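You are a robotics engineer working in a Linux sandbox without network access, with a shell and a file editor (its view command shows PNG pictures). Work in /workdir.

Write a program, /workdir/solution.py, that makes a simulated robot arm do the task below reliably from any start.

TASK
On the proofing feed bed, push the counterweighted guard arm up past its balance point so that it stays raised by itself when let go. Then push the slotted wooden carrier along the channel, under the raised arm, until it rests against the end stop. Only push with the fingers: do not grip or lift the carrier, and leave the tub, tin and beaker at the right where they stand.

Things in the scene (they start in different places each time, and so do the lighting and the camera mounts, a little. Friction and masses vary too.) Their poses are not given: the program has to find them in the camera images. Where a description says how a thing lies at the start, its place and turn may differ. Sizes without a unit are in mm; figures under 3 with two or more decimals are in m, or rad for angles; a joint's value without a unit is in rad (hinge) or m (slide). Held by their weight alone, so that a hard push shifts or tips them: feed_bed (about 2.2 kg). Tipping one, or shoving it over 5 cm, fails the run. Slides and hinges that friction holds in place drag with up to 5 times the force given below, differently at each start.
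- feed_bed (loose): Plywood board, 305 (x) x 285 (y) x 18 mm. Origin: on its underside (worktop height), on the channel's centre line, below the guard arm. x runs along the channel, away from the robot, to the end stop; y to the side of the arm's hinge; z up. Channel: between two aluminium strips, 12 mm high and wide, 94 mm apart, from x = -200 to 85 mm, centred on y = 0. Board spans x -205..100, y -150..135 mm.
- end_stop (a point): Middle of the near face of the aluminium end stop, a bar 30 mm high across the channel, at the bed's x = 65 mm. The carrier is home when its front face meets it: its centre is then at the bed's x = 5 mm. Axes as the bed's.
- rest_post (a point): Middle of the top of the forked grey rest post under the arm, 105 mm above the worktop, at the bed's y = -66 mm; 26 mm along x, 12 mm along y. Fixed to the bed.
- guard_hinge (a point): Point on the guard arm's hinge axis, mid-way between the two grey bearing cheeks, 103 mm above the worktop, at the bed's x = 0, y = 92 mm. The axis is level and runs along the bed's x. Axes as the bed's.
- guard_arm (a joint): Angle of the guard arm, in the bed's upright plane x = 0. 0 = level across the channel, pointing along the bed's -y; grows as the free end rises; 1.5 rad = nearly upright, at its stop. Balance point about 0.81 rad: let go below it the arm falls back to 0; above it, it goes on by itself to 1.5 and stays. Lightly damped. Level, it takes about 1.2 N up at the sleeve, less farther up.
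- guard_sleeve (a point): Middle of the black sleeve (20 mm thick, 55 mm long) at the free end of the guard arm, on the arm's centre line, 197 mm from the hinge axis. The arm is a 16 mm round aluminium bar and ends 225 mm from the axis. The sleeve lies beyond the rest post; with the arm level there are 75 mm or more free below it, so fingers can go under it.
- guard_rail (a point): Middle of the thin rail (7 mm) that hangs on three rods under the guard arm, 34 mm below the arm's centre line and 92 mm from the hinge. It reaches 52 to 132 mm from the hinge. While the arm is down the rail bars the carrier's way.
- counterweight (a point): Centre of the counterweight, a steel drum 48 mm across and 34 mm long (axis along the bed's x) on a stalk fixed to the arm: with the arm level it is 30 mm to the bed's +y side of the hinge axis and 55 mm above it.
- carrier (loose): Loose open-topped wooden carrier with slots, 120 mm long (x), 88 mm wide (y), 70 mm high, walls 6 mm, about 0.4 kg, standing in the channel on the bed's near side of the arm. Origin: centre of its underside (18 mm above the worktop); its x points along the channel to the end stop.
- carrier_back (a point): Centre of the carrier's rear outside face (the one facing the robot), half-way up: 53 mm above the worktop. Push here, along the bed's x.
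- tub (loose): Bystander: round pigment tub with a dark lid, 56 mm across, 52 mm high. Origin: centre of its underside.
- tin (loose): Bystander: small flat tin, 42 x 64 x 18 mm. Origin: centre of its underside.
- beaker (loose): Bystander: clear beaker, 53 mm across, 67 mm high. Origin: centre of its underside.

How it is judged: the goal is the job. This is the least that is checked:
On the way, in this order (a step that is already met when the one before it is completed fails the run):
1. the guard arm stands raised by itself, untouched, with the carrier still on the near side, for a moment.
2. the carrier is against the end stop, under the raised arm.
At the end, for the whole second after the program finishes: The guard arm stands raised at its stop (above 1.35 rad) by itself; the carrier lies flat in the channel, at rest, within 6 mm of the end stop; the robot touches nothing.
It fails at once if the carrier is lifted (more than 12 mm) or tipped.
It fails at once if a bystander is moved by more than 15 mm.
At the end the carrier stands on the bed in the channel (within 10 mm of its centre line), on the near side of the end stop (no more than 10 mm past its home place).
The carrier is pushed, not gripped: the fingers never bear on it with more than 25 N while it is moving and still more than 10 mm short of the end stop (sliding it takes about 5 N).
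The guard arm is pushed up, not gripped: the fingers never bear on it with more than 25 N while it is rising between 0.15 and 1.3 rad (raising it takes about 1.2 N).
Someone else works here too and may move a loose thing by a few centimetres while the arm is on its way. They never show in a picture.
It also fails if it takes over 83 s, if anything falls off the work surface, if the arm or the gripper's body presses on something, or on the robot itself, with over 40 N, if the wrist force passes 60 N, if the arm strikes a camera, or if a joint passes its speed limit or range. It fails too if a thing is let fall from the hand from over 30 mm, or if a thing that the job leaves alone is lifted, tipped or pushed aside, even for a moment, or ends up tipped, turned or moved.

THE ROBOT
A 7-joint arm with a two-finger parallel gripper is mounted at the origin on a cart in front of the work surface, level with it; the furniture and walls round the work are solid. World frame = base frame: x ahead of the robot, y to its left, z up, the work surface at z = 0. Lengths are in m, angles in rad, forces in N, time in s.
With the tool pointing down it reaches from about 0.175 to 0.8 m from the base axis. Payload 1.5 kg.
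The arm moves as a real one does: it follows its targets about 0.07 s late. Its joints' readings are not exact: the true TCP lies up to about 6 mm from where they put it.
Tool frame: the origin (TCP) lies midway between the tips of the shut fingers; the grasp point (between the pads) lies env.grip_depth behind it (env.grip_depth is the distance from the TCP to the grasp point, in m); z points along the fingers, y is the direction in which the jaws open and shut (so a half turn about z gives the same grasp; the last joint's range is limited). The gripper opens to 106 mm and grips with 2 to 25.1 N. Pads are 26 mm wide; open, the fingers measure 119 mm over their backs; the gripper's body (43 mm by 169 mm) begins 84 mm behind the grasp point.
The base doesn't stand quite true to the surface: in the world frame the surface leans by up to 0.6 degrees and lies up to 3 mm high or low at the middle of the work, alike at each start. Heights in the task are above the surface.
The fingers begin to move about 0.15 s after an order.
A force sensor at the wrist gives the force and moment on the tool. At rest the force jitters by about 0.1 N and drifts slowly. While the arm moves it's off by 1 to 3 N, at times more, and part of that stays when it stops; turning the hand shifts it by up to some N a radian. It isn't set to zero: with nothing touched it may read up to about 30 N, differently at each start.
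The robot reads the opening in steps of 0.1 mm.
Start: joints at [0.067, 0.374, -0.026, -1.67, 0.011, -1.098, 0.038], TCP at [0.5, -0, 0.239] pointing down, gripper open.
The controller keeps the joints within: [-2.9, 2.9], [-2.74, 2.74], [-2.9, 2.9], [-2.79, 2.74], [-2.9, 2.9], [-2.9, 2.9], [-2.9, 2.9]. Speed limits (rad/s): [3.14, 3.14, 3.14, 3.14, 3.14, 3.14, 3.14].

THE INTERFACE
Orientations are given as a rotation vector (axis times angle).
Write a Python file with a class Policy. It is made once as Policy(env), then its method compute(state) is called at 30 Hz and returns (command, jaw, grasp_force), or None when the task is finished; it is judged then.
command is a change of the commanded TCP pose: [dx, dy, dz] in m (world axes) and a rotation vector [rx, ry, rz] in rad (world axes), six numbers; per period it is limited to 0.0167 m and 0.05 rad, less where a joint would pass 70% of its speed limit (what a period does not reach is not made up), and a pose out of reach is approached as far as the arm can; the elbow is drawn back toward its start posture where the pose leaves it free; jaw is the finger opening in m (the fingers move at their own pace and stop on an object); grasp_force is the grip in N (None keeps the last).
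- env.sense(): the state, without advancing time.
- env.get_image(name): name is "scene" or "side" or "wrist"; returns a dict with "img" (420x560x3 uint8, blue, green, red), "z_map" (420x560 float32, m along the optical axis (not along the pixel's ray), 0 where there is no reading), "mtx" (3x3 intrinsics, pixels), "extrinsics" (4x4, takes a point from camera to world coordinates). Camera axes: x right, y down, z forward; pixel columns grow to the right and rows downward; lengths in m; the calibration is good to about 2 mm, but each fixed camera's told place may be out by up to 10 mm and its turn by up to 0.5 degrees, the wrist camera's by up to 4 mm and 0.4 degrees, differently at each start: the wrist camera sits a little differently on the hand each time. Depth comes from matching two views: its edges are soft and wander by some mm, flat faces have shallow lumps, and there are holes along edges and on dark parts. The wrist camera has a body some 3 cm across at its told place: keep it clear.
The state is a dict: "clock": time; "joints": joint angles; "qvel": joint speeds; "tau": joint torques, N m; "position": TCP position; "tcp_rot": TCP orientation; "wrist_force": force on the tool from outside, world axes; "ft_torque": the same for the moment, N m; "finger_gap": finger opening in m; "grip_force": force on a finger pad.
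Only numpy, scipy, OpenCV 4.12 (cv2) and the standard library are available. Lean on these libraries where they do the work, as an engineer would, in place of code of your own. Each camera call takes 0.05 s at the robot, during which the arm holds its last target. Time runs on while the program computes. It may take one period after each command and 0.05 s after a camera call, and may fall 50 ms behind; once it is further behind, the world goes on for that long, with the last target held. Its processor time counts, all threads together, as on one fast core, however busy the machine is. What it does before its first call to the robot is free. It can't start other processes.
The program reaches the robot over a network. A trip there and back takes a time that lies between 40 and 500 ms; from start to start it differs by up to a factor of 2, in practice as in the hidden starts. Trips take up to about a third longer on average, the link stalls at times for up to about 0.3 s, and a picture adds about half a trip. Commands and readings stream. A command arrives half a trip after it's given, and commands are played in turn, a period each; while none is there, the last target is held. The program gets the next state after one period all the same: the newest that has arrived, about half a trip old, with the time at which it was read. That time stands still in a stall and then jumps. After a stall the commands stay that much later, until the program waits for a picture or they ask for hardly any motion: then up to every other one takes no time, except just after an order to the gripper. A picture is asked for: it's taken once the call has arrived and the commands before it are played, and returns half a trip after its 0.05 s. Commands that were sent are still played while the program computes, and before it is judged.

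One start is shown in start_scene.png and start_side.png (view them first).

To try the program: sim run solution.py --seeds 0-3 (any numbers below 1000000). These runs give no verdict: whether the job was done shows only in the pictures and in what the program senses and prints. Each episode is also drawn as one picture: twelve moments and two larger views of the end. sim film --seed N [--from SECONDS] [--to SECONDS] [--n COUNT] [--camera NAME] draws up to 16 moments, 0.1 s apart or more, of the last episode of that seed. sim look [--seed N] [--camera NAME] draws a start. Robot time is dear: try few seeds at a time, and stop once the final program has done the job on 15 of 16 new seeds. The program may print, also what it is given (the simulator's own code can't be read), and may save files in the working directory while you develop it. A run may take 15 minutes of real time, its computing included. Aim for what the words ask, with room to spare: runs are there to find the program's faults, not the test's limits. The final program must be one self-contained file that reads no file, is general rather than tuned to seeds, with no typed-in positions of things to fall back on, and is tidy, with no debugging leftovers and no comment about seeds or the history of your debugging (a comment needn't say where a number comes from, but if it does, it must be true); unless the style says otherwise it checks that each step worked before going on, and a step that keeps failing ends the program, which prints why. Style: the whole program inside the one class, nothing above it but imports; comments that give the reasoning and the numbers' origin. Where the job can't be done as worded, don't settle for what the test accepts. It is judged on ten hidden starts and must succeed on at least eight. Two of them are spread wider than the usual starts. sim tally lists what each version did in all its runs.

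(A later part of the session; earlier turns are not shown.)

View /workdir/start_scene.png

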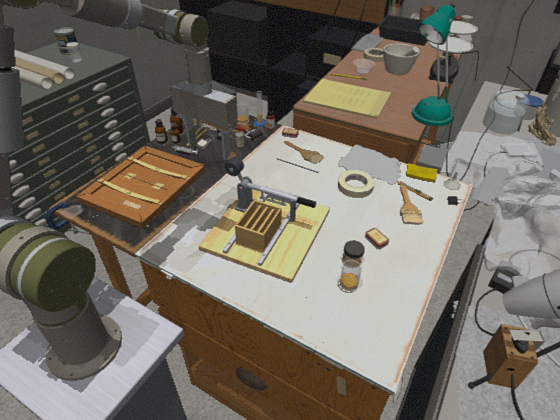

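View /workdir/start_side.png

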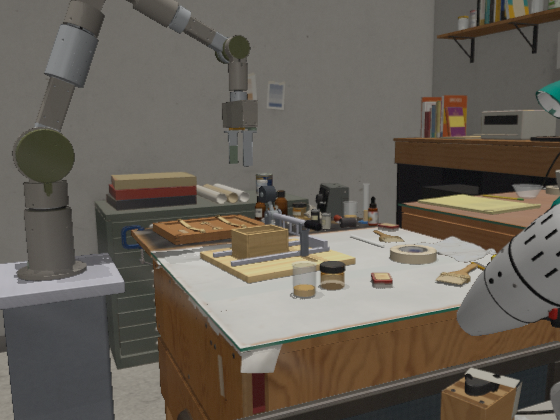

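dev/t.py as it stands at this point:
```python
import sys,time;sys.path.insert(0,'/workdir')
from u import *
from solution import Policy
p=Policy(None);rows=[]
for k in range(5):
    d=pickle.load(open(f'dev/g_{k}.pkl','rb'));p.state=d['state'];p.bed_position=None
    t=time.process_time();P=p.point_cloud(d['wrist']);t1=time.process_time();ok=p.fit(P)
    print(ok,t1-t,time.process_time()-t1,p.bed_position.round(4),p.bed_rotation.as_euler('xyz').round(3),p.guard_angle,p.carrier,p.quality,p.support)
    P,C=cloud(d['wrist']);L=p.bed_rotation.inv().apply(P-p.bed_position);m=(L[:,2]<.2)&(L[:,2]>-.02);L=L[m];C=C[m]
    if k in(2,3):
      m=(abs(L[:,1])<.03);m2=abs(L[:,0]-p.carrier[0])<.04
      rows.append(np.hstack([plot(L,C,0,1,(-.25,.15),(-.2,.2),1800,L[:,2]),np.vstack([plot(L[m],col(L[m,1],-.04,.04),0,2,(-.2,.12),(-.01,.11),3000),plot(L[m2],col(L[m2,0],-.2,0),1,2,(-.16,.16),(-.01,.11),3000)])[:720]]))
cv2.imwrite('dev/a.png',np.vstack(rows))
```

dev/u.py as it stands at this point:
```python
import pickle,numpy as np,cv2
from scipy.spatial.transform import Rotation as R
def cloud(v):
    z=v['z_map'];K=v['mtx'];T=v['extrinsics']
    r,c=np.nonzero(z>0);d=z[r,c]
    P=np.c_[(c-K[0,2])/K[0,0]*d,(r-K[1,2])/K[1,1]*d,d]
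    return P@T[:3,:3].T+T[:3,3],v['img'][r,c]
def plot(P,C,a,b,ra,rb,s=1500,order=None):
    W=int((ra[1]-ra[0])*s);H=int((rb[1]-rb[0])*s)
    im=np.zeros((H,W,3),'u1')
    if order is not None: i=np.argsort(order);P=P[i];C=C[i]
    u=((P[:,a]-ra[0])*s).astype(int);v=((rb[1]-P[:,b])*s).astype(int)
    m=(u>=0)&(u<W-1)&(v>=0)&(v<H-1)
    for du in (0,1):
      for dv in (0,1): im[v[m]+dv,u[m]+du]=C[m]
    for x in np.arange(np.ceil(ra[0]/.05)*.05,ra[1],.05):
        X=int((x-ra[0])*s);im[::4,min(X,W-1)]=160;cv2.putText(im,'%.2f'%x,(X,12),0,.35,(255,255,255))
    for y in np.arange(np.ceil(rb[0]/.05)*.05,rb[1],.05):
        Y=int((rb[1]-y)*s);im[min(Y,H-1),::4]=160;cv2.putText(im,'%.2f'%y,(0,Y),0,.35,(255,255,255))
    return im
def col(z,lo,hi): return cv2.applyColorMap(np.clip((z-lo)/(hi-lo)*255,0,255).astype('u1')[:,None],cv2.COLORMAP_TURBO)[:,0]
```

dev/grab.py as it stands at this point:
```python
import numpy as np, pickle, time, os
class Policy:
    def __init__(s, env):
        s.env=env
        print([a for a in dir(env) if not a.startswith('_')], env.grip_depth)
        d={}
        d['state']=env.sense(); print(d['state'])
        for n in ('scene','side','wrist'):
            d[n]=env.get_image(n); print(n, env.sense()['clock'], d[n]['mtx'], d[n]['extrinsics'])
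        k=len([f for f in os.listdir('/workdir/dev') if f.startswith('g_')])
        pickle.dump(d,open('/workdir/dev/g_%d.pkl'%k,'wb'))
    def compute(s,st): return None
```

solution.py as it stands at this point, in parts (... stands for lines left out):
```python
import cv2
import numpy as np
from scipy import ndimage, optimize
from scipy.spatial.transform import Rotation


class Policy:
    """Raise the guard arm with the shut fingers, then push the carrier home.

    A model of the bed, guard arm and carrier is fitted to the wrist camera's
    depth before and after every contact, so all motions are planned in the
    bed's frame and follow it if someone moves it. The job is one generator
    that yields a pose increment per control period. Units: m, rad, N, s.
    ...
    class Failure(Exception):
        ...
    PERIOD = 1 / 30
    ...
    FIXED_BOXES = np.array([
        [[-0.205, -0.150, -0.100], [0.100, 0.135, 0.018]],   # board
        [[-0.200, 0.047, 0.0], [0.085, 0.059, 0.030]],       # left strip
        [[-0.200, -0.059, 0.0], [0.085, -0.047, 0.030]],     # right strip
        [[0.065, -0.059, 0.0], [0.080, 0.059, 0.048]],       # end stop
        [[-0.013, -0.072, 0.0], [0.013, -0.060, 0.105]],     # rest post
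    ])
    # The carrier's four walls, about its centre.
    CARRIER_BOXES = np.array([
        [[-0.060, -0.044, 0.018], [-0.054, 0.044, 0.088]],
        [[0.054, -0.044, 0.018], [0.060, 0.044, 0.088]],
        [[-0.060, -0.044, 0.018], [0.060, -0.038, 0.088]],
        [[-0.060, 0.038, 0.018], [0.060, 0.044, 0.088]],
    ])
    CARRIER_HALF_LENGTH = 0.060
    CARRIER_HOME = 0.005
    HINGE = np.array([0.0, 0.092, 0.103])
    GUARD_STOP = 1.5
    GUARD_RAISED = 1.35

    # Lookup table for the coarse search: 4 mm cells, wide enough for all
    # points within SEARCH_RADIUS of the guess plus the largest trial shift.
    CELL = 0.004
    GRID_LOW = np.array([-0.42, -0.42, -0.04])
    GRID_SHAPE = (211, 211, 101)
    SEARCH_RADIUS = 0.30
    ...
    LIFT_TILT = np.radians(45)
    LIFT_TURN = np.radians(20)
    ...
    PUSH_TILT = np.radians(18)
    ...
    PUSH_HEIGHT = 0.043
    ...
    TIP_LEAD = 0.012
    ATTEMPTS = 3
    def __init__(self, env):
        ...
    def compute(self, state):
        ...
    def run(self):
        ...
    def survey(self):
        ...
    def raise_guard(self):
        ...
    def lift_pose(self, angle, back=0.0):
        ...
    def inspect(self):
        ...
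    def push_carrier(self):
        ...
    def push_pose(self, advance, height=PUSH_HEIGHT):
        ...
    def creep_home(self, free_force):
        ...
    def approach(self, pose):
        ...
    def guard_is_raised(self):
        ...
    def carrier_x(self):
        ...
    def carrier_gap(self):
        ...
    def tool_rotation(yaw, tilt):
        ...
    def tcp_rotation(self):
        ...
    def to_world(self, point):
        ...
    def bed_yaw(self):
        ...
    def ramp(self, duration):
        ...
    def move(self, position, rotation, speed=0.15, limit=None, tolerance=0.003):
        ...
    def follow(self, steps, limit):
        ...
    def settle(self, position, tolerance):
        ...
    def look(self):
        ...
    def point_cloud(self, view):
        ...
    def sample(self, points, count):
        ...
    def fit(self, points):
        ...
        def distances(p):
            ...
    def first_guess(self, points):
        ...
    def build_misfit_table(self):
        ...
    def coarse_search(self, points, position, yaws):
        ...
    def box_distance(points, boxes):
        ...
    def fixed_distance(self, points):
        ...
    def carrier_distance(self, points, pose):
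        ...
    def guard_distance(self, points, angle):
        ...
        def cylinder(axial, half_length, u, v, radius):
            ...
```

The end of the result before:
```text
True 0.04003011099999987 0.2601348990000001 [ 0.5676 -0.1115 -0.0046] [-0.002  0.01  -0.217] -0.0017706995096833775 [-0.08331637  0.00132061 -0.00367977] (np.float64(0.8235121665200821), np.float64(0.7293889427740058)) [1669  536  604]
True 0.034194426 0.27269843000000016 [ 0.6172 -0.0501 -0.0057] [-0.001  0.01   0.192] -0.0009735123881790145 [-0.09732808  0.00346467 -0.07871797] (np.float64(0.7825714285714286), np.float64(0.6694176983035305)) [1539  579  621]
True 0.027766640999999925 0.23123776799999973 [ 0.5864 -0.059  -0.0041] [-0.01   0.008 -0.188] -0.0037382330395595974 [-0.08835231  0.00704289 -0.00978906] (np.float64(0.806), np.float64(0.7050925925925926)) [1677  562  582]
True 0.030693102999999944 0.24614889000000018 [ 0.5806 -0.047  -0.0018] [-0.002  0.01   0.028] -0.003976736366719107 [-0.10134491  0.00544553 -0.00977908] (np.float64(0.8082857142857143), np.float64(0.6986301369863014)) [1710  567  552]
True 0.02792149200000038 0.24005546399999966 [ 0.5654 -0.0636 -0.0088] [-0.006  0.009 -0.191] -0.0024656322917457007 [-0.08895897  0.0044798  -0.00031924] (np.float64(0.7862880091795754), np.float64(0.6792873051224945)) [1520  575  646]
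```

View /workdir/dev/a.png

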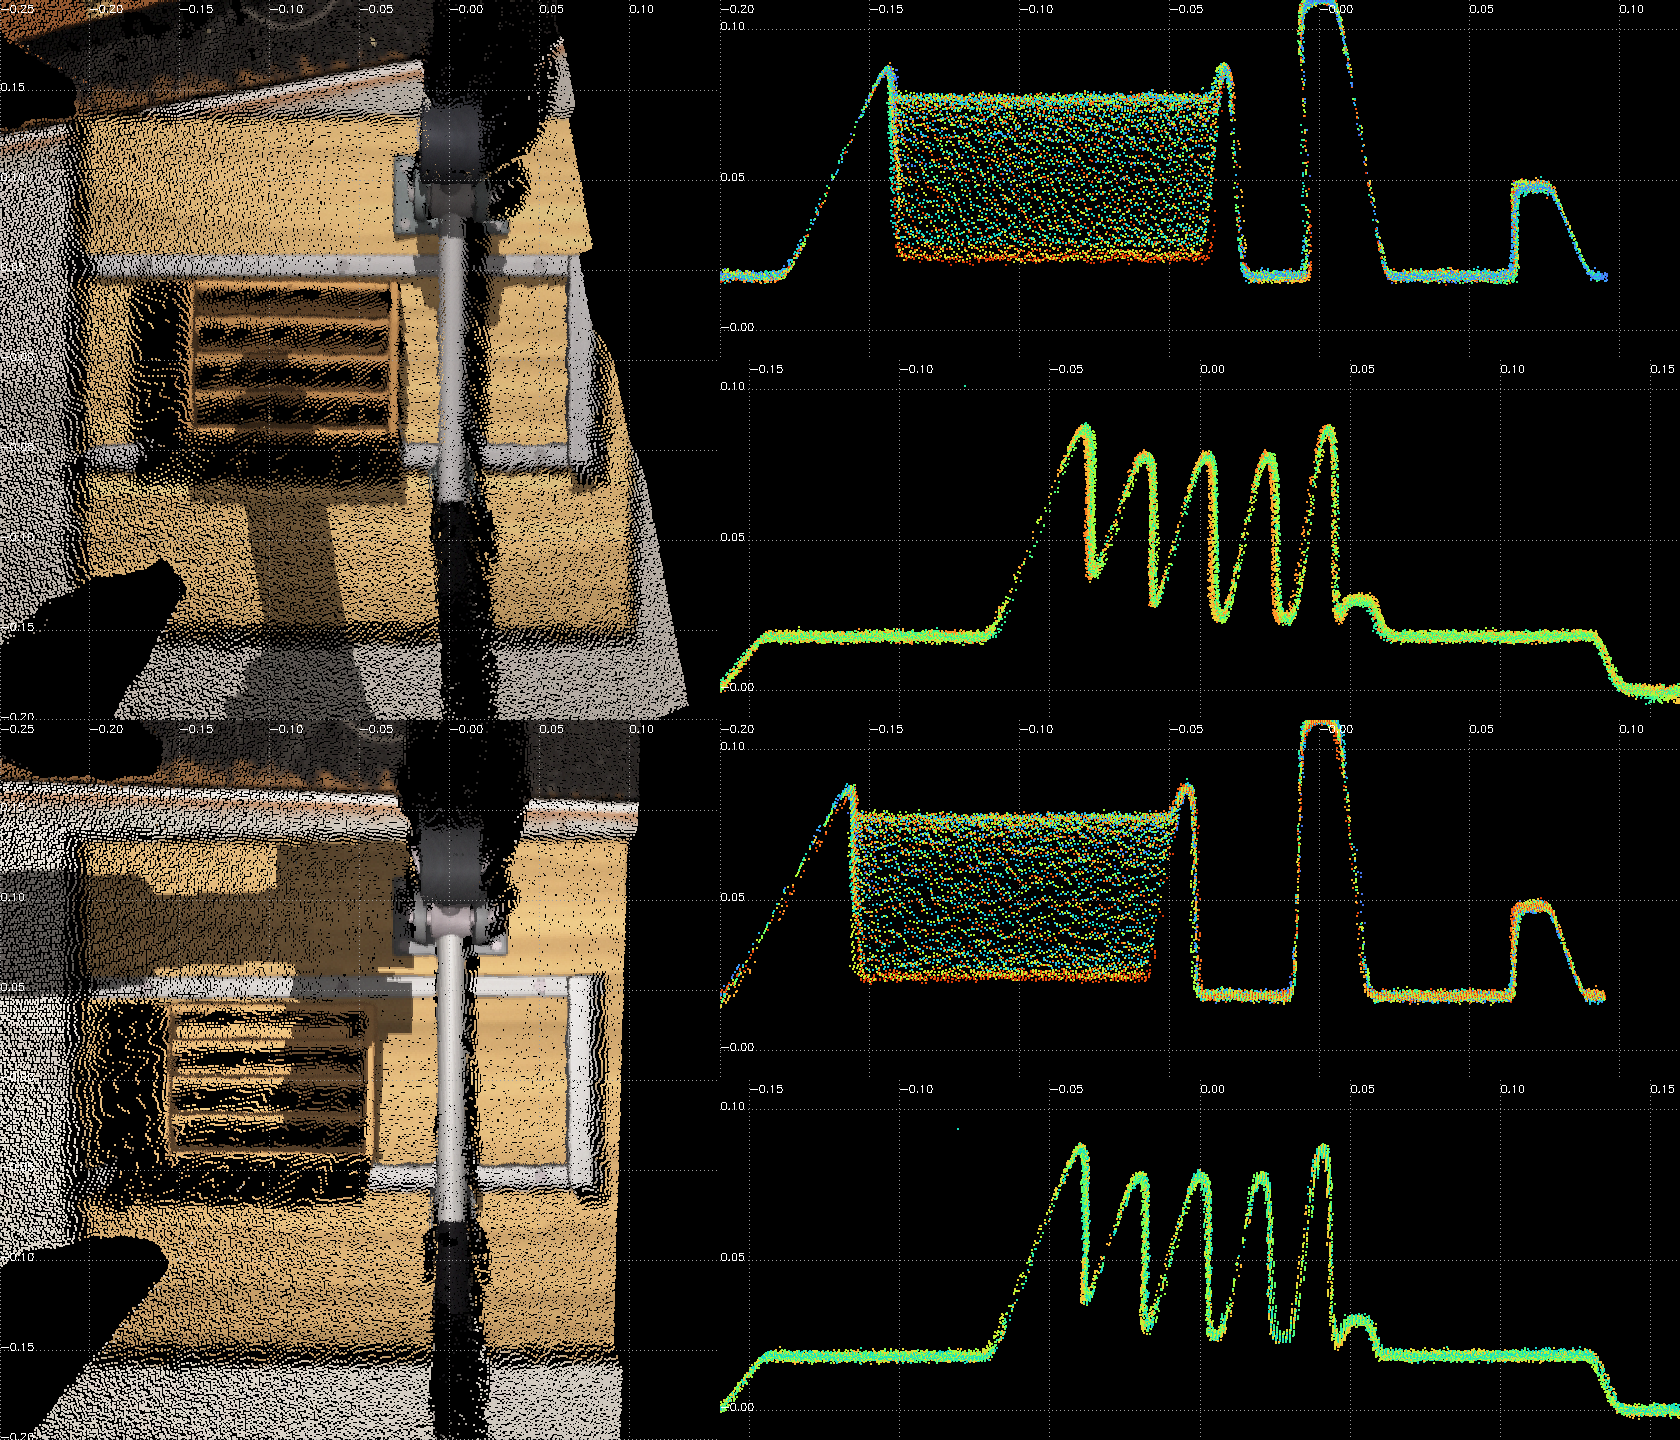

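```bash
cd /workdir; python3 - <<'E'
s=open('solution.py').read()
s=s.replace("""    # The carrier's four walls, about its centre.
""","""    # The carrier about its centre: four walls, then the floor and the three
    # dividers, whose sizes were read from depth images.
""").replace("""[0.060, 0.044, 0.088]],
    ])""","""[0.060, 0.044, 0.088]],
        [[-0.060, -0.044, 0.018], [0.060, 0.044, 0.024]],
        [[-0.060, -0.0225, 0.018], [0.060, -0.0175, 0.078]],
        [[-0.060, -0.0025, 0.018], [0.060, 0.0025, 0.078]],
        [[-0.060, 0.0175, 0.018], [0.060, 0.0225, 0.078]],
    ])""")
open('solution.py','w').write(s)
E
OPENBLAS_NUM_THREADS=1 python3 dev/t.py
cat > dev/mk.sh <<'E'
sed 's/^class Policy:/class Base:/' solution.py > dev/dbg.py
cat >> dev/dbg.py <<'F'
import pickle,os
class Policy(Base):
    def __init__(s,env):
        s.log=[];s.views=[]
        super().__init__(env)
    def point_cloud(s,v):
        s.views.append((v,s.state,s.bed_position,s.bed_rotation));return super().point_cloud(v)
    def fit(s,P):
        ok=super().fit(P)
        print('t%.1f look'%s.state['clock'],ok,np.round(s.bed_position*1e3,1),s.bed_rotation.as_euler('xyz').round(3),s.guard_angle and round(s.guard_angle,3),None if s.carrier is None else np.round(s.carrier*1e3,1),np.round(getattr(s,'quality',0),2),getattr(s,'support',0),'tcp',np.round(1e3*s.bed_rotation.inv().apply(s.state['position']-s.bed_position),1))
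        return ok
    def settle(s,p,tol):
        r=yield from super().settle(p,tol)
        if not r: print('t%.1f   unsettled'%s.state['clock'],np.round(1e3*(s.state['position']-p),1))
        return r
    def compute(s,st):
        r=super().compute(st);s.log.append((st,None if r is None else r[0]))
        if r is None:
            k=len([f for f in os.listdir('/workdir/dev') if f.startswith('r_')])
            pickle.dump((s.log,s.views),open('/workdir/dev/r_%d.pkl'%k,'wb'));print('log',k)
        return r
F
E
sh dev/mk.sh; sim run dev/dbg.py --seeds 1
```

```text
True 0.04274018200000018 0.316299613 [ 0.5676 -0.1115 -0.0046] [-0.002  0.01  -0.217] -0.0017516089707157437 [-0.08344109  0.00154037  0.00323271] (np.float64(0.9624743476986221), np.float64(0.9602327837051406)) [1665  536 1082]
True 0.03573591700000023 0.32420593099999984 [ 0.6172 -0.0501 -0.0058] [-0.001  0.01   0.192] -0.0007674793141475714 [-0.09699723  0.00269273 -0.06759438] (np.float64(0.9485714285714286), np.float64(0.9344337459880788)) [1542  579 1199]
True 0.03196332499999999 0.33895038799999977 [ 0.5864 -0.059  -0.0041] [-0.01   0.008 -0.187] -0.003601344768644728 [-0.0883884   0.00654895 -0.01393444] (np.float64(0.9382857142857143), np.float64(0.9171296296296296)) [1684  562 1038]
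True 0.03303541600000015 0.3493333279999997 [ 0.5806 -0.0469 -0.0018] [-0.002  0.01   0.027] -0.0039133526294786326 [-0.10182517  0.00451736 -0.0109261 ] (np.float64(0.9405714285714286), np.float64(0.9145016532829475)) [1717  567 1008]
True 0.03274852599999978 0.30500124200000034 [ 0.5654 -0.0636 -0.0088] [-0.005  0.01  -0.191] -0.0023945493235500203 [-0.08923392  0.0040167  -0.00578865] (np.float64(0.9515203671830178), np.float64(0.9349665924276169)) [1521  575 1221]
seed 1: ran (36.74 s, 2.0 s of it while the program computed)
  peaks (forces smoothed over 0.04 s; joint_speed as a share of its limit): {'wrist_N': 12.44, 'joint_speed': 0.42}
  printed:
    t1.2 look True [618.2 -49.5  -6.4] [-0.001  0.011  0.195] -0.002 [-98.4   4.7   0.8] [0.96 0.94] [1727  503 1026] tcp [-81.2  65.3 364.2]
    t4.5 look True [615.4 -50.5  -6.5] [-0.001  0.013  0.193] -0.001 [-96.8  -0.6  -0. ] [0.92 0.88] [1676  574  958] tcp [ -82.4 -136.3  144.5]
    t5.9 look True [615.4 -50.4  -6.3] [-0.001  0.014  0.193] -0.001 [-97.1  -0.7   0.6] [0.91 0.86] [1695  467  875] tcp [ -38.7 -118.2   97.3]
    t17.4 look True [616.7 -50.9  -6.2] [-0.001  0.011  0.196] 1.508 [-97.2   0.   -5.4] [0.89 0.83] [1798  259  623] tcp [-197.3    1.7  201.3]
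    t18.9 look True [613.2 -51.8  -5.4] [-0.002  0.009  0.192] 2.51 [-93.2  -0.1  -1.7] [0.96 0.94] [1473   92 1143] tcp [-191.2   -1.   122.9]
    t22.2 look True [612.9 -51.   -5. ] [-0.004  0.009  0.197] None [-93.1  -0.5  -6.7] [0.99 0.98] [1442    0 1175] tcp [-189.6   -0.2   43.5]
    t26.3 look True [612.9 -51.5  -4.8] [-0.003  0.011  0.205] 0.149 [ -5.3  -1.7 -39.7] [0.86 0.76] [1403   49 1074] tcp [-76.1   1.   42.6]
    t34.9 look True [616.5 -50.7  -6. ] [-0.002  0.011  0.193] 1.502 [  3.8  -1.6 -23. ] [0.87 0.81] [1647  420  774] tcp [-123.9   -1.3  200.6]
    Done: guard at 1.50 rad, carrier 1.2 mm from the stop.
    log 0
seed 1 drawn, picture: /workdir/pics/film_6_1.png
1 run
```

View /workdir/pics/film_6_1.png

```bash
cd /workdir; cat > dev/l.py <<'E'
from u import *
import sys
log,views=pickle.load(open(f'dev/r_{sys.argv[1]}.pkl','rb'))
ims=[v[0]['img'] for v in views]
while len(ims)%3: ims.append(ims[0]*0)
cv2.imwrite('dev/a.png',np.vstack([np.hstack(ims[i:i+3]) for i in range(0,len(ims),3)]))
bp,bR=views[-1][2:]
f0=log[0][0]['wrist_force']
a,b,st=float(sys.argv[2]),float(sys.argv[3]),int(sys.argv[4])
np.set_printoptions(suppress=True,linewidth=200)
for s,c in log[::st]:
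    if a<s['clock']<b: print('%.2f'%s['clock'],np.round(1e3*bR.inv().apply(s['position']-bp),1),np.round(bR.inv().apply(s['wrist_force']-f0),1),s['joints'].round(2),None if c is None else round(np.linalg.norm(c[:3])*30e3))
E
python3 dev/l.py 0 0 40 8
```

View /workdir/dev/a.png

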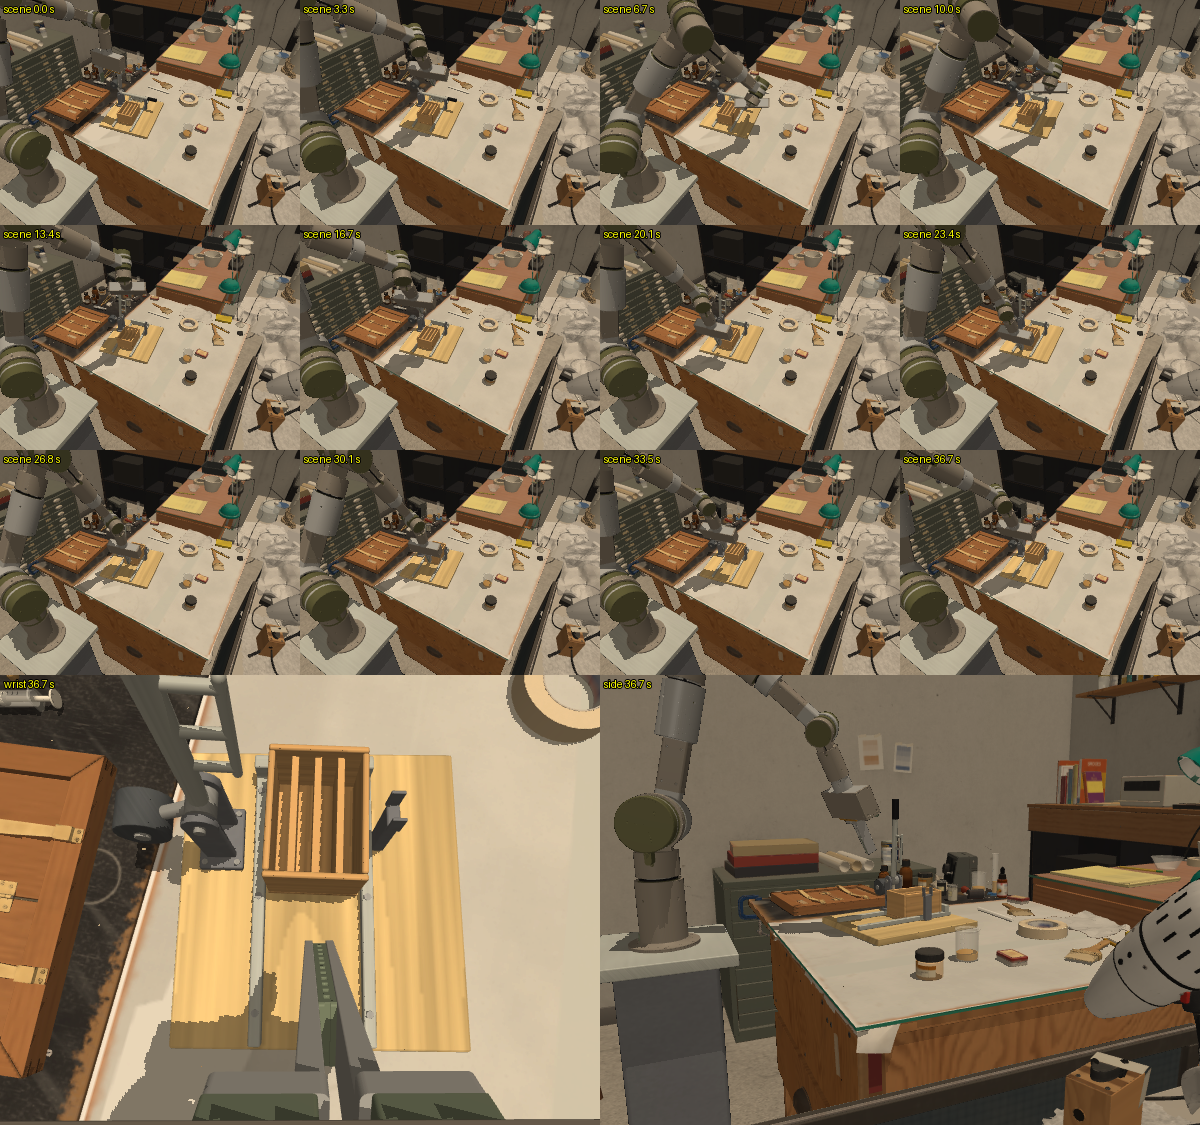

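```text
0.21 [-105.9   74.2  238.3] [-0.   0.2 -1. ] [ 0.07  0.38 -0.03 -1.68  0.01 -1.1   0.04] 139
0.48 [-96.5  71.2 271.9] [0.4 0.7 0.2] [ 0.08  0.32 -0.03 -1.67  0.01 -1.08  0.04] 155
0.73 [-87.2  69.1 310.9] [-0.2  0.6 -1.3] [ 0.09  0.25 -0.04 -1.66  0.   -1.06  0.04] 139
1.02 [-77.5  66.7 351.8] [-0.2 -0.3  0.8] [ 0.1   0.19 -0.05 -1.65 -0.   -1.03  0.05] 15
2.00 [-74.5  66.  362.8] [-0.1  0.1  0.1] [ 0.1   0.17 -0.06 -1.64 -0.01 -1.02  0.05] 45
2.27 [-73.2  61.9 357.8] [0.8 0.6 0.6] [ 0.09  0.17 -0.06 -1.66  0.01 -0.99  0.01] 151
2.54 [-74.8  39.  333.9] [-0.4  0.4  0.2] [ 0.03  0.17 -0.08 -1.73  0.09 -0.87 -0.16] 151
2.79 [-76.   12.4 306.2] [-0.3  0.2  1. ] [-0.07  0.19 -0.07 -1.8   0.22 -0.76 -0.41] 151
3.07 [-76.7 -15.7 275.5] [-0.6  0.2 -0.2] [-0.22  0.22 -0.03 -1.85  0.41 -0.67 -0.73] 151
3.34 [-77.5 -44.3 244.6] [-0.7  0.2 -0.5] [-0.39  0.27  0.03 -1.89  0.62 -0.62 -1.09] 151
3.60 [-78.3 -71.7 215.5] [-0.1  0.  -0.9] [-0.56  0.34  0.11 -1.9   0.8  -0.62 -1.42] 151
3.87 [-80.6 -98.3 184. ] [-0.4  0.4 -0.7] [-0.71  0.43  0.18 -1.9   0.93 -0.65 -1.72] 151
4.13 [ -82.1 -126.   153.7] [ 0.1  0.1 -0.1] [-0.84  0.53  0.23 -1.87  1.01 -0.69 -1.95] 30
4.40 [ -82.5 -136.9  141.2] [-0.4  0.  -0.1] [-0.88  0.58  0.25 -1.85  1.02 -0.71 -2.03] 0
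5.12 [ -80.5 -135.1  144.1] [-0.1  0.1  0.2] [-0.88  0.58  0.25 -1.85  1.02 -0.71 -2.03] 93
5.38 [ -70.6 -130.4  132.2] [-0.9 -0.1 -0.4] [-0.87  0.6   0.27 -1.85  1.04 -0.68 -2.05] 139
5.65 [ -44.9 -119.6  103.9] [ 0.6  0.4 -0.9] [-0.84  0.67  0.3  -1.84  1.08 -0.61 -2.08] 15
6.33 [ -36.9 -117.9   95.9] [-0.3  0.3 -0. ] [-0.83  0.69  0.31 -1.83  1.09 -0.59 -2.09] 18
6.59 [ -35.2 -118.7   95.2] [-0.3  0.   0.2] [-0.83  0.69  0.31 -1.83  1.1  -0.59 -2.09] 60
6.86 [ -25.9 -114.5   84.3] [ 0.1  0.7 -0.1] [-0.82  0.71  0.32 -1.82  1.11 -0.56 -2.1 ] 60
7.12 [ -15.3 -110.9   73.2] [-0.5  1.   0.4] [-0.81  0.74  0.33 -1.81  1.12 -0.54 -2.11] 60
7.38 [  -4.5 -107.4   62. ] [-0.5  0.   0.2] [-0.8   0.77  0.34 -1.79  1.13 -0.51 -2.12] 60
7.65 [   6.1 -103.7   50.8] [-0.2 -0.2  0.1] [-0.79  0.8   0.35 -1.78  1.14 -0.49 -2.13] 12
7.92 [  10.3 -102.4   46.5] [-0.2  0.1  0. ] [-0.79  0.81  0.36 -1.77  1.14 -0.48 -2.13] 11
8.18 [  10.4 -102.1   47. ] [-0.1  0.2 -0.3] [-0.79  0.81  0.36 -1.77  1.14 -0.48 -2.13] 57
8.45 [  10.2 -104.3   59.4] [ 0.3  0.2 -0.2] [-0.78  0.78  0.35 -1.77  1.12 -0.5  -2.09] 57
8.72 [  10.  -104.7   74.9] [-0.2  0.2 -1.5] [-0.77  0.75  0.34 -1.77  1.09 -0.52 -2.05] 57
8.99 [   9.6 -104.2   89.7] [-1.5  0.5 -1.4] [-0.76  0.72  0.33 -1.76  1.07 -0.54 -2.  ] 57
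9.25 [   9.9 -102.3  104.4] [-2.1  1.3 -1.1] [-0.75  0.7   0.32 -1.76  1.05 -0.55 -1.97] 57
9.52 [ 10.1 -99.5 119.3] [-3.2  2.1 -1.5] [-0.74  0.67  0.31 -1.76  1.04 -0.57 -1.93] 57
9.79 [ 10.5 -95.8 134.7] [-4.2  2.3 -1.3] [-0.73  0.64  0.3  -1.76  1.02 -0.58 -1.89] 57
10.06 [ 11.9 -93.1 150.3] [-1.5  1.5 -1.1] [-0.72  0.61  0.3  -1.76  1.01 -0.59 -1.85] 57
10.32 [ 11.9 -87.5 164.3] [ 0.2 -0.4 -0.5] [-0.7   0.58  0.29 -1.77  0.99 -0.6  -1.82] 57
10.58 [ 11.3 -80.3 176.7] [ 0.3  0.1 -0.6] [-0.69  0.55  0.28 -1.77  0.98 -0.61 -1.79] 57
10.86 [ 11.1 -71.7 189.8] [-0.1  0.4 -0.1] [-0.67  0.52  0.28 -1.78  0.97 -0.62 -1.75] 57
11.12 [ 11.2 -62.6 202. ] [-0.1  0.3 -0.6] [-0.65  0.5   0.27 -1.78  0.97 -0.63 -1.72] 57
11.39 [ 11.4 -53.3 213.8] [ 0.  -0.1 -0.5] [-0.63  0.47  0.26 -1.79  0.96 -0.63 -1.69] 57
11.65 [ 11.6 -43.2 224.4] [-0.3 -0.3  0. ] [-0.61  0.44  0.26 -1.8   0.95 -0.63 -1.66] 57
11.93 [ 11.7 -31.6 234.8] [0.1 0.  0.4] [-0.59  0.42  0.25 -1.8   0.95 -0.64 -1.63] 57
12.18 [ 11.8 -20.  243.8] [-0.2  0.3  0.3] [-0.56  0.39  0.24 -1.81  0.94 -0.63 -1.6 ] 57
12.46 [ 12.   -7.2 252.5] [-0.1  0.3  0.3] [-0.54  0.37  0.23 -1.82  0.94 -0.63 -1.57] 57
12.72 [ 12.2   5.9 259.9] [-0.5 -0.3  0.4] [-0.51  0.35  0.22 -1.83  0.93 -0.62 -1.55] 28
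12.97 [ 12.4  15.2 264.4] [0.1 0.2 0.3] [-0.49  0.33  0.22 -1.84  0.93 -0.62 -1.53] 0
13.25 [ 11.9  15.5 264.6] [0.1 0.2 0.3] [-0.48  0.33  0.21 -1.84  0.93 -0.62 -1.53] 0
13.52 [ 11.9  16.  264.5] [-0.   0.3  0.2] [-0.47  0.34  0.2  -1.84  0.94 -0.62 -1.53] 0
13.78 [ 12.3  16.  264.6] [-0.1  0.2  0.1] [-0.47  0.34  0.2  -1.83  0.94 -0.62 -1.53] 47
14.05 [  8.9  15.4 267.9] [ 0.2 -0.1  0. ] [-0.47  0.33  0.19 -1.83  0.94 -0.64 -1.53] 157
14.31 [-13.9   6.5 293.5] [-0.1 -0.1  0.2] [-0.49  0.27  0.16 -1.84  0.91 -0.7  -1.51] 157
14.58 [-44.3  -2.9 322.8] [-0.5  1.  -0.3] [-0.52  0.2   0.12 -1.84  0.88 -0.8  -1.49] 63
14.85 [-61.5  -9.6 341.3] [-0.3  0.3  0.7] [-0.53  0.17  0.09 -1.83  0.87 -0.85 -1.48] 0
15.12 [-62.3 -10.2 341.8] [-0.3  0.1  0. ] [-0.53  0.17  0.09 -1.83  0.87 -0.86 -1.48] 0
15.38 [-62.  -10.  341.6] [-0.  0.  0.] [-0.52  0.17  0.08 -1.83  0.87 -0.86 -1.48] 0
15.66 [-61.9  -9.9 341.6] [-0.1  0.1 -0.1] [-0.52  0.17  0.08 -1.82  0.87 -0.86 -1.48] 31
15.93 [-62.1 -10.2 341.3] [0.3 0.2 0.5] [-0.51  0.17  0.07 -1.82  0.87 -0.86 -1.48] 153
16.18 [-80.   -8.4 321.8] [-0.7  0.8  0.3] [-0.48  0.16  0.05 -1.88  0.83 -0.81 -1.43] 153
16.46 [-108.7   -5.2  291.3] [-0.1  0.3 -0.4] [-0.43  0.13  0.02 -1.96  0.76 -0.73 -1.32] 153
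16.73 [-136.3   -2.6  261.5] [ 0.2  0.9 -0.2] [-0.38  0.12 -0.01 -2.04  0.68 -0.64 -1.21] 153
16.99 [-163.8   -0.   232.3] [-0.5  0.4  0.8] [-0.31  0.12 -0.04 -2.11  0.59 -0.56 -1.06] 92
17.25 [-187.6    2.6  206.7] [-0.4  0.2 -0.6] [-0.25  0.13 -0.07 -2.17  0.5  -0.5  -0.93] 0
18.02 [-193.7    2.3  199.3] [-0.1  0.3  0.1] [-0.24  0.14 -0.08 -2.18  0.48 -0.48 -0.89] 46
18.28 [-193.1    1.5  192.6] [0.1 0.6 0.7] [-0.23  0.16 -0.08 -2.18  0.48 -0.47 -0.89] 153
18.54 [-192.     1.1  157.8] [-0.9  0.1  0.8] [-0.22  0.24 -0.07 -2.18  0.46 -0.43 -0.87] 92
18.82 [-191.8    1.3  124.5] [-0.  -0.1 -0.2] [-0.2   0.32 -0.07 -2.18  0.44 -0.39 -0.84] 0
19.52 [-190.5    0.6  123. ] [ 0. -0.  0.] [-0.2   0.33 -0.07 -2.18  0.43 -0.38 -0.84] 35
19.78 [-189.6    0.4  117.7] [ 0.2 -0.6  0.5] [-0.21  0.34 -0.05 -2.19  0.44 -0.36 -0.85] 70
20.04 [-190.1    0.9   99.2] [-0.4  0.5  0.1] [-0.25  0.37 -0.01 -2.21  0.47 -0.31 -0.89] 70
20.31 [-189.7    1.1   81.1] [ 0.   0.1 -0.3] [-0.29  0.41  0.03 -2.23  0.51 -0.25 -0.93] 70
20.58 [-189.6    1.4   61.6] [-0.4 -0.4  0. ] [-0.34  0.45  0.09 -2.25  0.54 -0.19 -0.96] 49
20.85 [-189.7    1.7   45.6] [-0.2  0.  -0.3] [-0.38  0.48  0.14 -2.27  0.55 -0.13 -0.98] 0
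21.11 [-189.4    1.8   42.9] [0.1 0.1 0.1] [-0.39  0.48  0.16 -2.27  0.54 -0.12 -0.98] 0
21.38 [-189.6    1.9   42.8] [-0.1  0.   0. ] [-0.39  0.48  0.16 -2.28  0.53 -0.12 -0.97] 0
21.64 [-189.5    1.8   43. ] [0.1 0.2 0.2] [-0.39  0.48  0.17 -2.28  0.52 -0.12 -0.96] 0
21.92 [-189.5    1.8   43. ] [0.  0.2 0.2] [-0.39  0.48  0.17 -2.28  0.51 -0.11 -0.95] 0
22.18 [-189.5    1.8   43. ] [0.  0.2 0.1] [-0.4   0.48  0.17 -2.28  0.5  -0.11 -0.94] 0
22.90 [-189.5    1.7   43.1] [0.1 0.1 0.3] [-0.4   0.48  0.18 -2.28  0.49 -0.11 -0.93] 32
23.16 [-183.     1.7   43.2] [-0.  -0.1 -0.1] [-0.38  0.49  0.16 -2.27  0.48 -0.12 -0.91] 40
23.43 [-172.1    1.9   42.9] [-0.   0.4  0. ] [-0.35  0.5   0.14 -2.24  0.47 -0.13 -0.88] 40
23.70 [-163.5    1.9   42.5] [-4.6  0.5  4.7] [-0.32  0.51  0.12 -2.21  0.45 -0.15 -0.85] 40
23.96 [-151.6    1.9   42.6] [-2.7  0.5  1.8] [-0.3   0.53  0.11 -2.18  0.44 -0.16 -0.83] 40
24.23 [-140.     1.8   42.7] [-2.6  0.4  1.1] [-0.27  0.54  0.09 -2.15  0.42 -0.17 -0.8 ] 40
24.50 [-129.2    1.6   42.7] [-1.7  0.   0.6] [-0.25  0.55  0.08 -2.12  0.41 -0.19 -0.77] 40
24.76 [-118.8    1.5   42.7] [-1.7  0.4  0.2] [-0.23  0.57  0.07 -2.1   0.4  -0.2  -0.75] 40
25.03 [-107.7    1.4   42.7] [-2.2  0.1  0.7] [-0.21  0.58  0.06 -2.07  0.38 -0.22 -0.73] 40
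25.29 [-97.3   1.3  42.7] [-2.3  0.2  1.3] [-0.19  0.59  0.05 -2.04  0.37 -0.23 -0.7 ] 40
25.57 [-86.3   1.2  42.7] [-2.5  0.3  1.3] [-0.18  0.61  0.04 -2.01  0.36 -0.24 -0.68] 24
25.82 [-78.    1.2  42.7] [-2.4  0.3  1.7] [-0.17  0.62  0.03 -1.99  0.34 -0.25 -0.66] 0
26.08 [-77.    1.2  42.7] [-2.6  0.4  1.6] [-0.17  0.62  0.03 -1.99  0.34 -0.26 -0.65] 0
26.80 [-76.3   1.1  42.8] [-0.7 -0.1  0.2] [-0.17  0.62  0.04 -1.99  0.33 -0.25 -0.65] 4
27.12 [-76.4   1.   42.8] [-0.1  0.   0.2] [-0.17  0.62  0.04 -1.99  0.33 -0.25 -0.64] 4
27.38 [-76.4   1.2  42.8] [-0.3 -0.   0.1] [-0.17  0.62  0.04 -1.99  0.32 -0.25 -0.64] 4
27.66 [-76.    1.2  42.6] [-3.3  0.2  2.4] [-0.17  0.62  0.04 -1.99  0.32 -0.26 -0.63] 4
27.92 [-74.1   1.2  42.6] [-3.   0.4  2.1] [-0.17  0.62  0.04 -1.98  0.31 -0.26 -0.63] 4
28.19 [-72.6   1.   42.6] [-2.6  0.4  1.8] [-0.17  0.62  0.04 -1.98  0.31 -0.26 -0.62] 4
28.46 [-71.4   0.8  42.7] [-2.5  0.2  1.4] [-0.17  0.62  0.05 -1.98  0.3  -0.26 -0.62] 4
28.73 [-70.3   0.8  42.7] [-2.6  0.1  1. ] [-0.17  0.62  0.05 -1.98  0.3  -0.26 -0.61] 4
28.99 [-69.2   1.1  42.7] [-2.3  0.1  1. ] [-0.17  0.62  0.05 -1.97  0.29 -0.26 -0.61] 4
29.26 [-68.1   1.2  42.7] [-2.4  0.2  0.9] [-0.17  0.62  0.05 -1.97  0.29 -0.26 -0.6 ] 4
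29.52 [-67.1   1.2  42.7] [-2.4  0.3  1.1] [-0.17  0.62  0.05 -1.97  0.29 -0.26 -0.6 ] 4
29.77 [-66.1   1.2  42.7] [-2.8  0.3  1.2] [-0.17  0.63  0.05 -1.97  0.28 -0.26 -0.59] 4
30.05 [-64.9   1.2  42.7] [-2.6  0.2  1.2] [-0.17  0.63  0.05 -1.97  0.28 -0.26 -0.59] 4
30.32 [-63.9   1.1  42.7] [-2.4  0.3  1. ] [-0.17  0.63  0.05 -1.96  0.28 -0.26 -0.58] 4
30.59 [-63.3   1.1  42.6] [-3.3  0.4  2.1] [-0.17  0.63  0.05 -1.96  0.27 -0.26 -0.58] 4
30.86 [-63.1   1.1  42.5] [-5.9  0.8  4.9] [-0.17  0.63  0.05 -1.96  0.27 -0.27 -0.58] 4
31.12 [-63.    1.1  42.5] [-7.8  0.9  7. ] [-0.17  0.63  0.05 -1.96  0.27 -0.27 -0.57] 13
31.38 [-62.9   1.   42.4] [-9.3  0.5  8.5] [-0.17  0.63  0.05 -1.96  0.26 -0.27 -0.57] 80
31.66 [-76.1   1.9  42.9] [-0.1 -0.2 -0.5] [-0.19  0.61  0.07 -2.    0.27 -0.24 -0.59] 0
31.92 [-83.8   1.1  43.1] [0.2 0.2 0. ] [-0.2   0.6   0.07 -2.02  0.28 -0.23 -0.6 ] 48
32.19 [-86.5   2.   49.5] [-0.5  0.3 -0.4] [-0.2   0.59  0.07 -2.02  0.27 -0.25 -0.6 ] 160
32.45 [-85.1   1.3  86. ] [-0.1  0.9 -0. ] [-0.17  0.52  0.04 -2.    0.26 -0.34 -0.57] 96
32.73 [-84.8   1.3 120.1] [-0.  -0.   0.7] [-0.15  0.46  0.01 -1.97  0.24 -0.42 -0.55] 0
32.99 [-85.1   1.2 123. ] [-0.1  0.3  0.4] [-0.15  0.46  0.01 -1.97  0.24 -0.43 -0.54] 79
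33.25 [-89.6   0.9 133.4] [ 0.5 -0.5  0.7] [-0.16  0.43  0.02 -1.98  0.25 -0.43 -0.56] 158
33.52 [-106.3   -0.2  170.8] [-0.7  0.1  0.2] [-0.21  0.32  0.04 -2.03  0.31 -0.45 -0.64] 79
33.78 [-118.9   -0.7  198.7] [-0.2  0.1  0.3] [-0.25  0.24  0.04 -2.06  0.36 -0.47 -0.7 ] 0
34.05 [-120.5   -0.1  199.4] [ 0.  -0.1  0.2] [-0.25  0.24  0.04 -2.06  0.36 -0.47 -0.71] 0
34.32 [-120.4    0.   199.2] [-0.1 -0.   0.2] [-0.24  0.24  0.03 -2.06  0.37 -0.47 -0.71] 0
34.58 [-120.1    0.   199.4] [-0.2  0.1  0.3] [-0.24  0.24  0.02 -2.05  0.37 -0.48 -0.72] 0
34.86 [-120.    -0.1  199.5] [-0.1  0.   0.2] [-0.23  0.24  0.02 -2.05  0.37 -0.48 -0.72] 0
```

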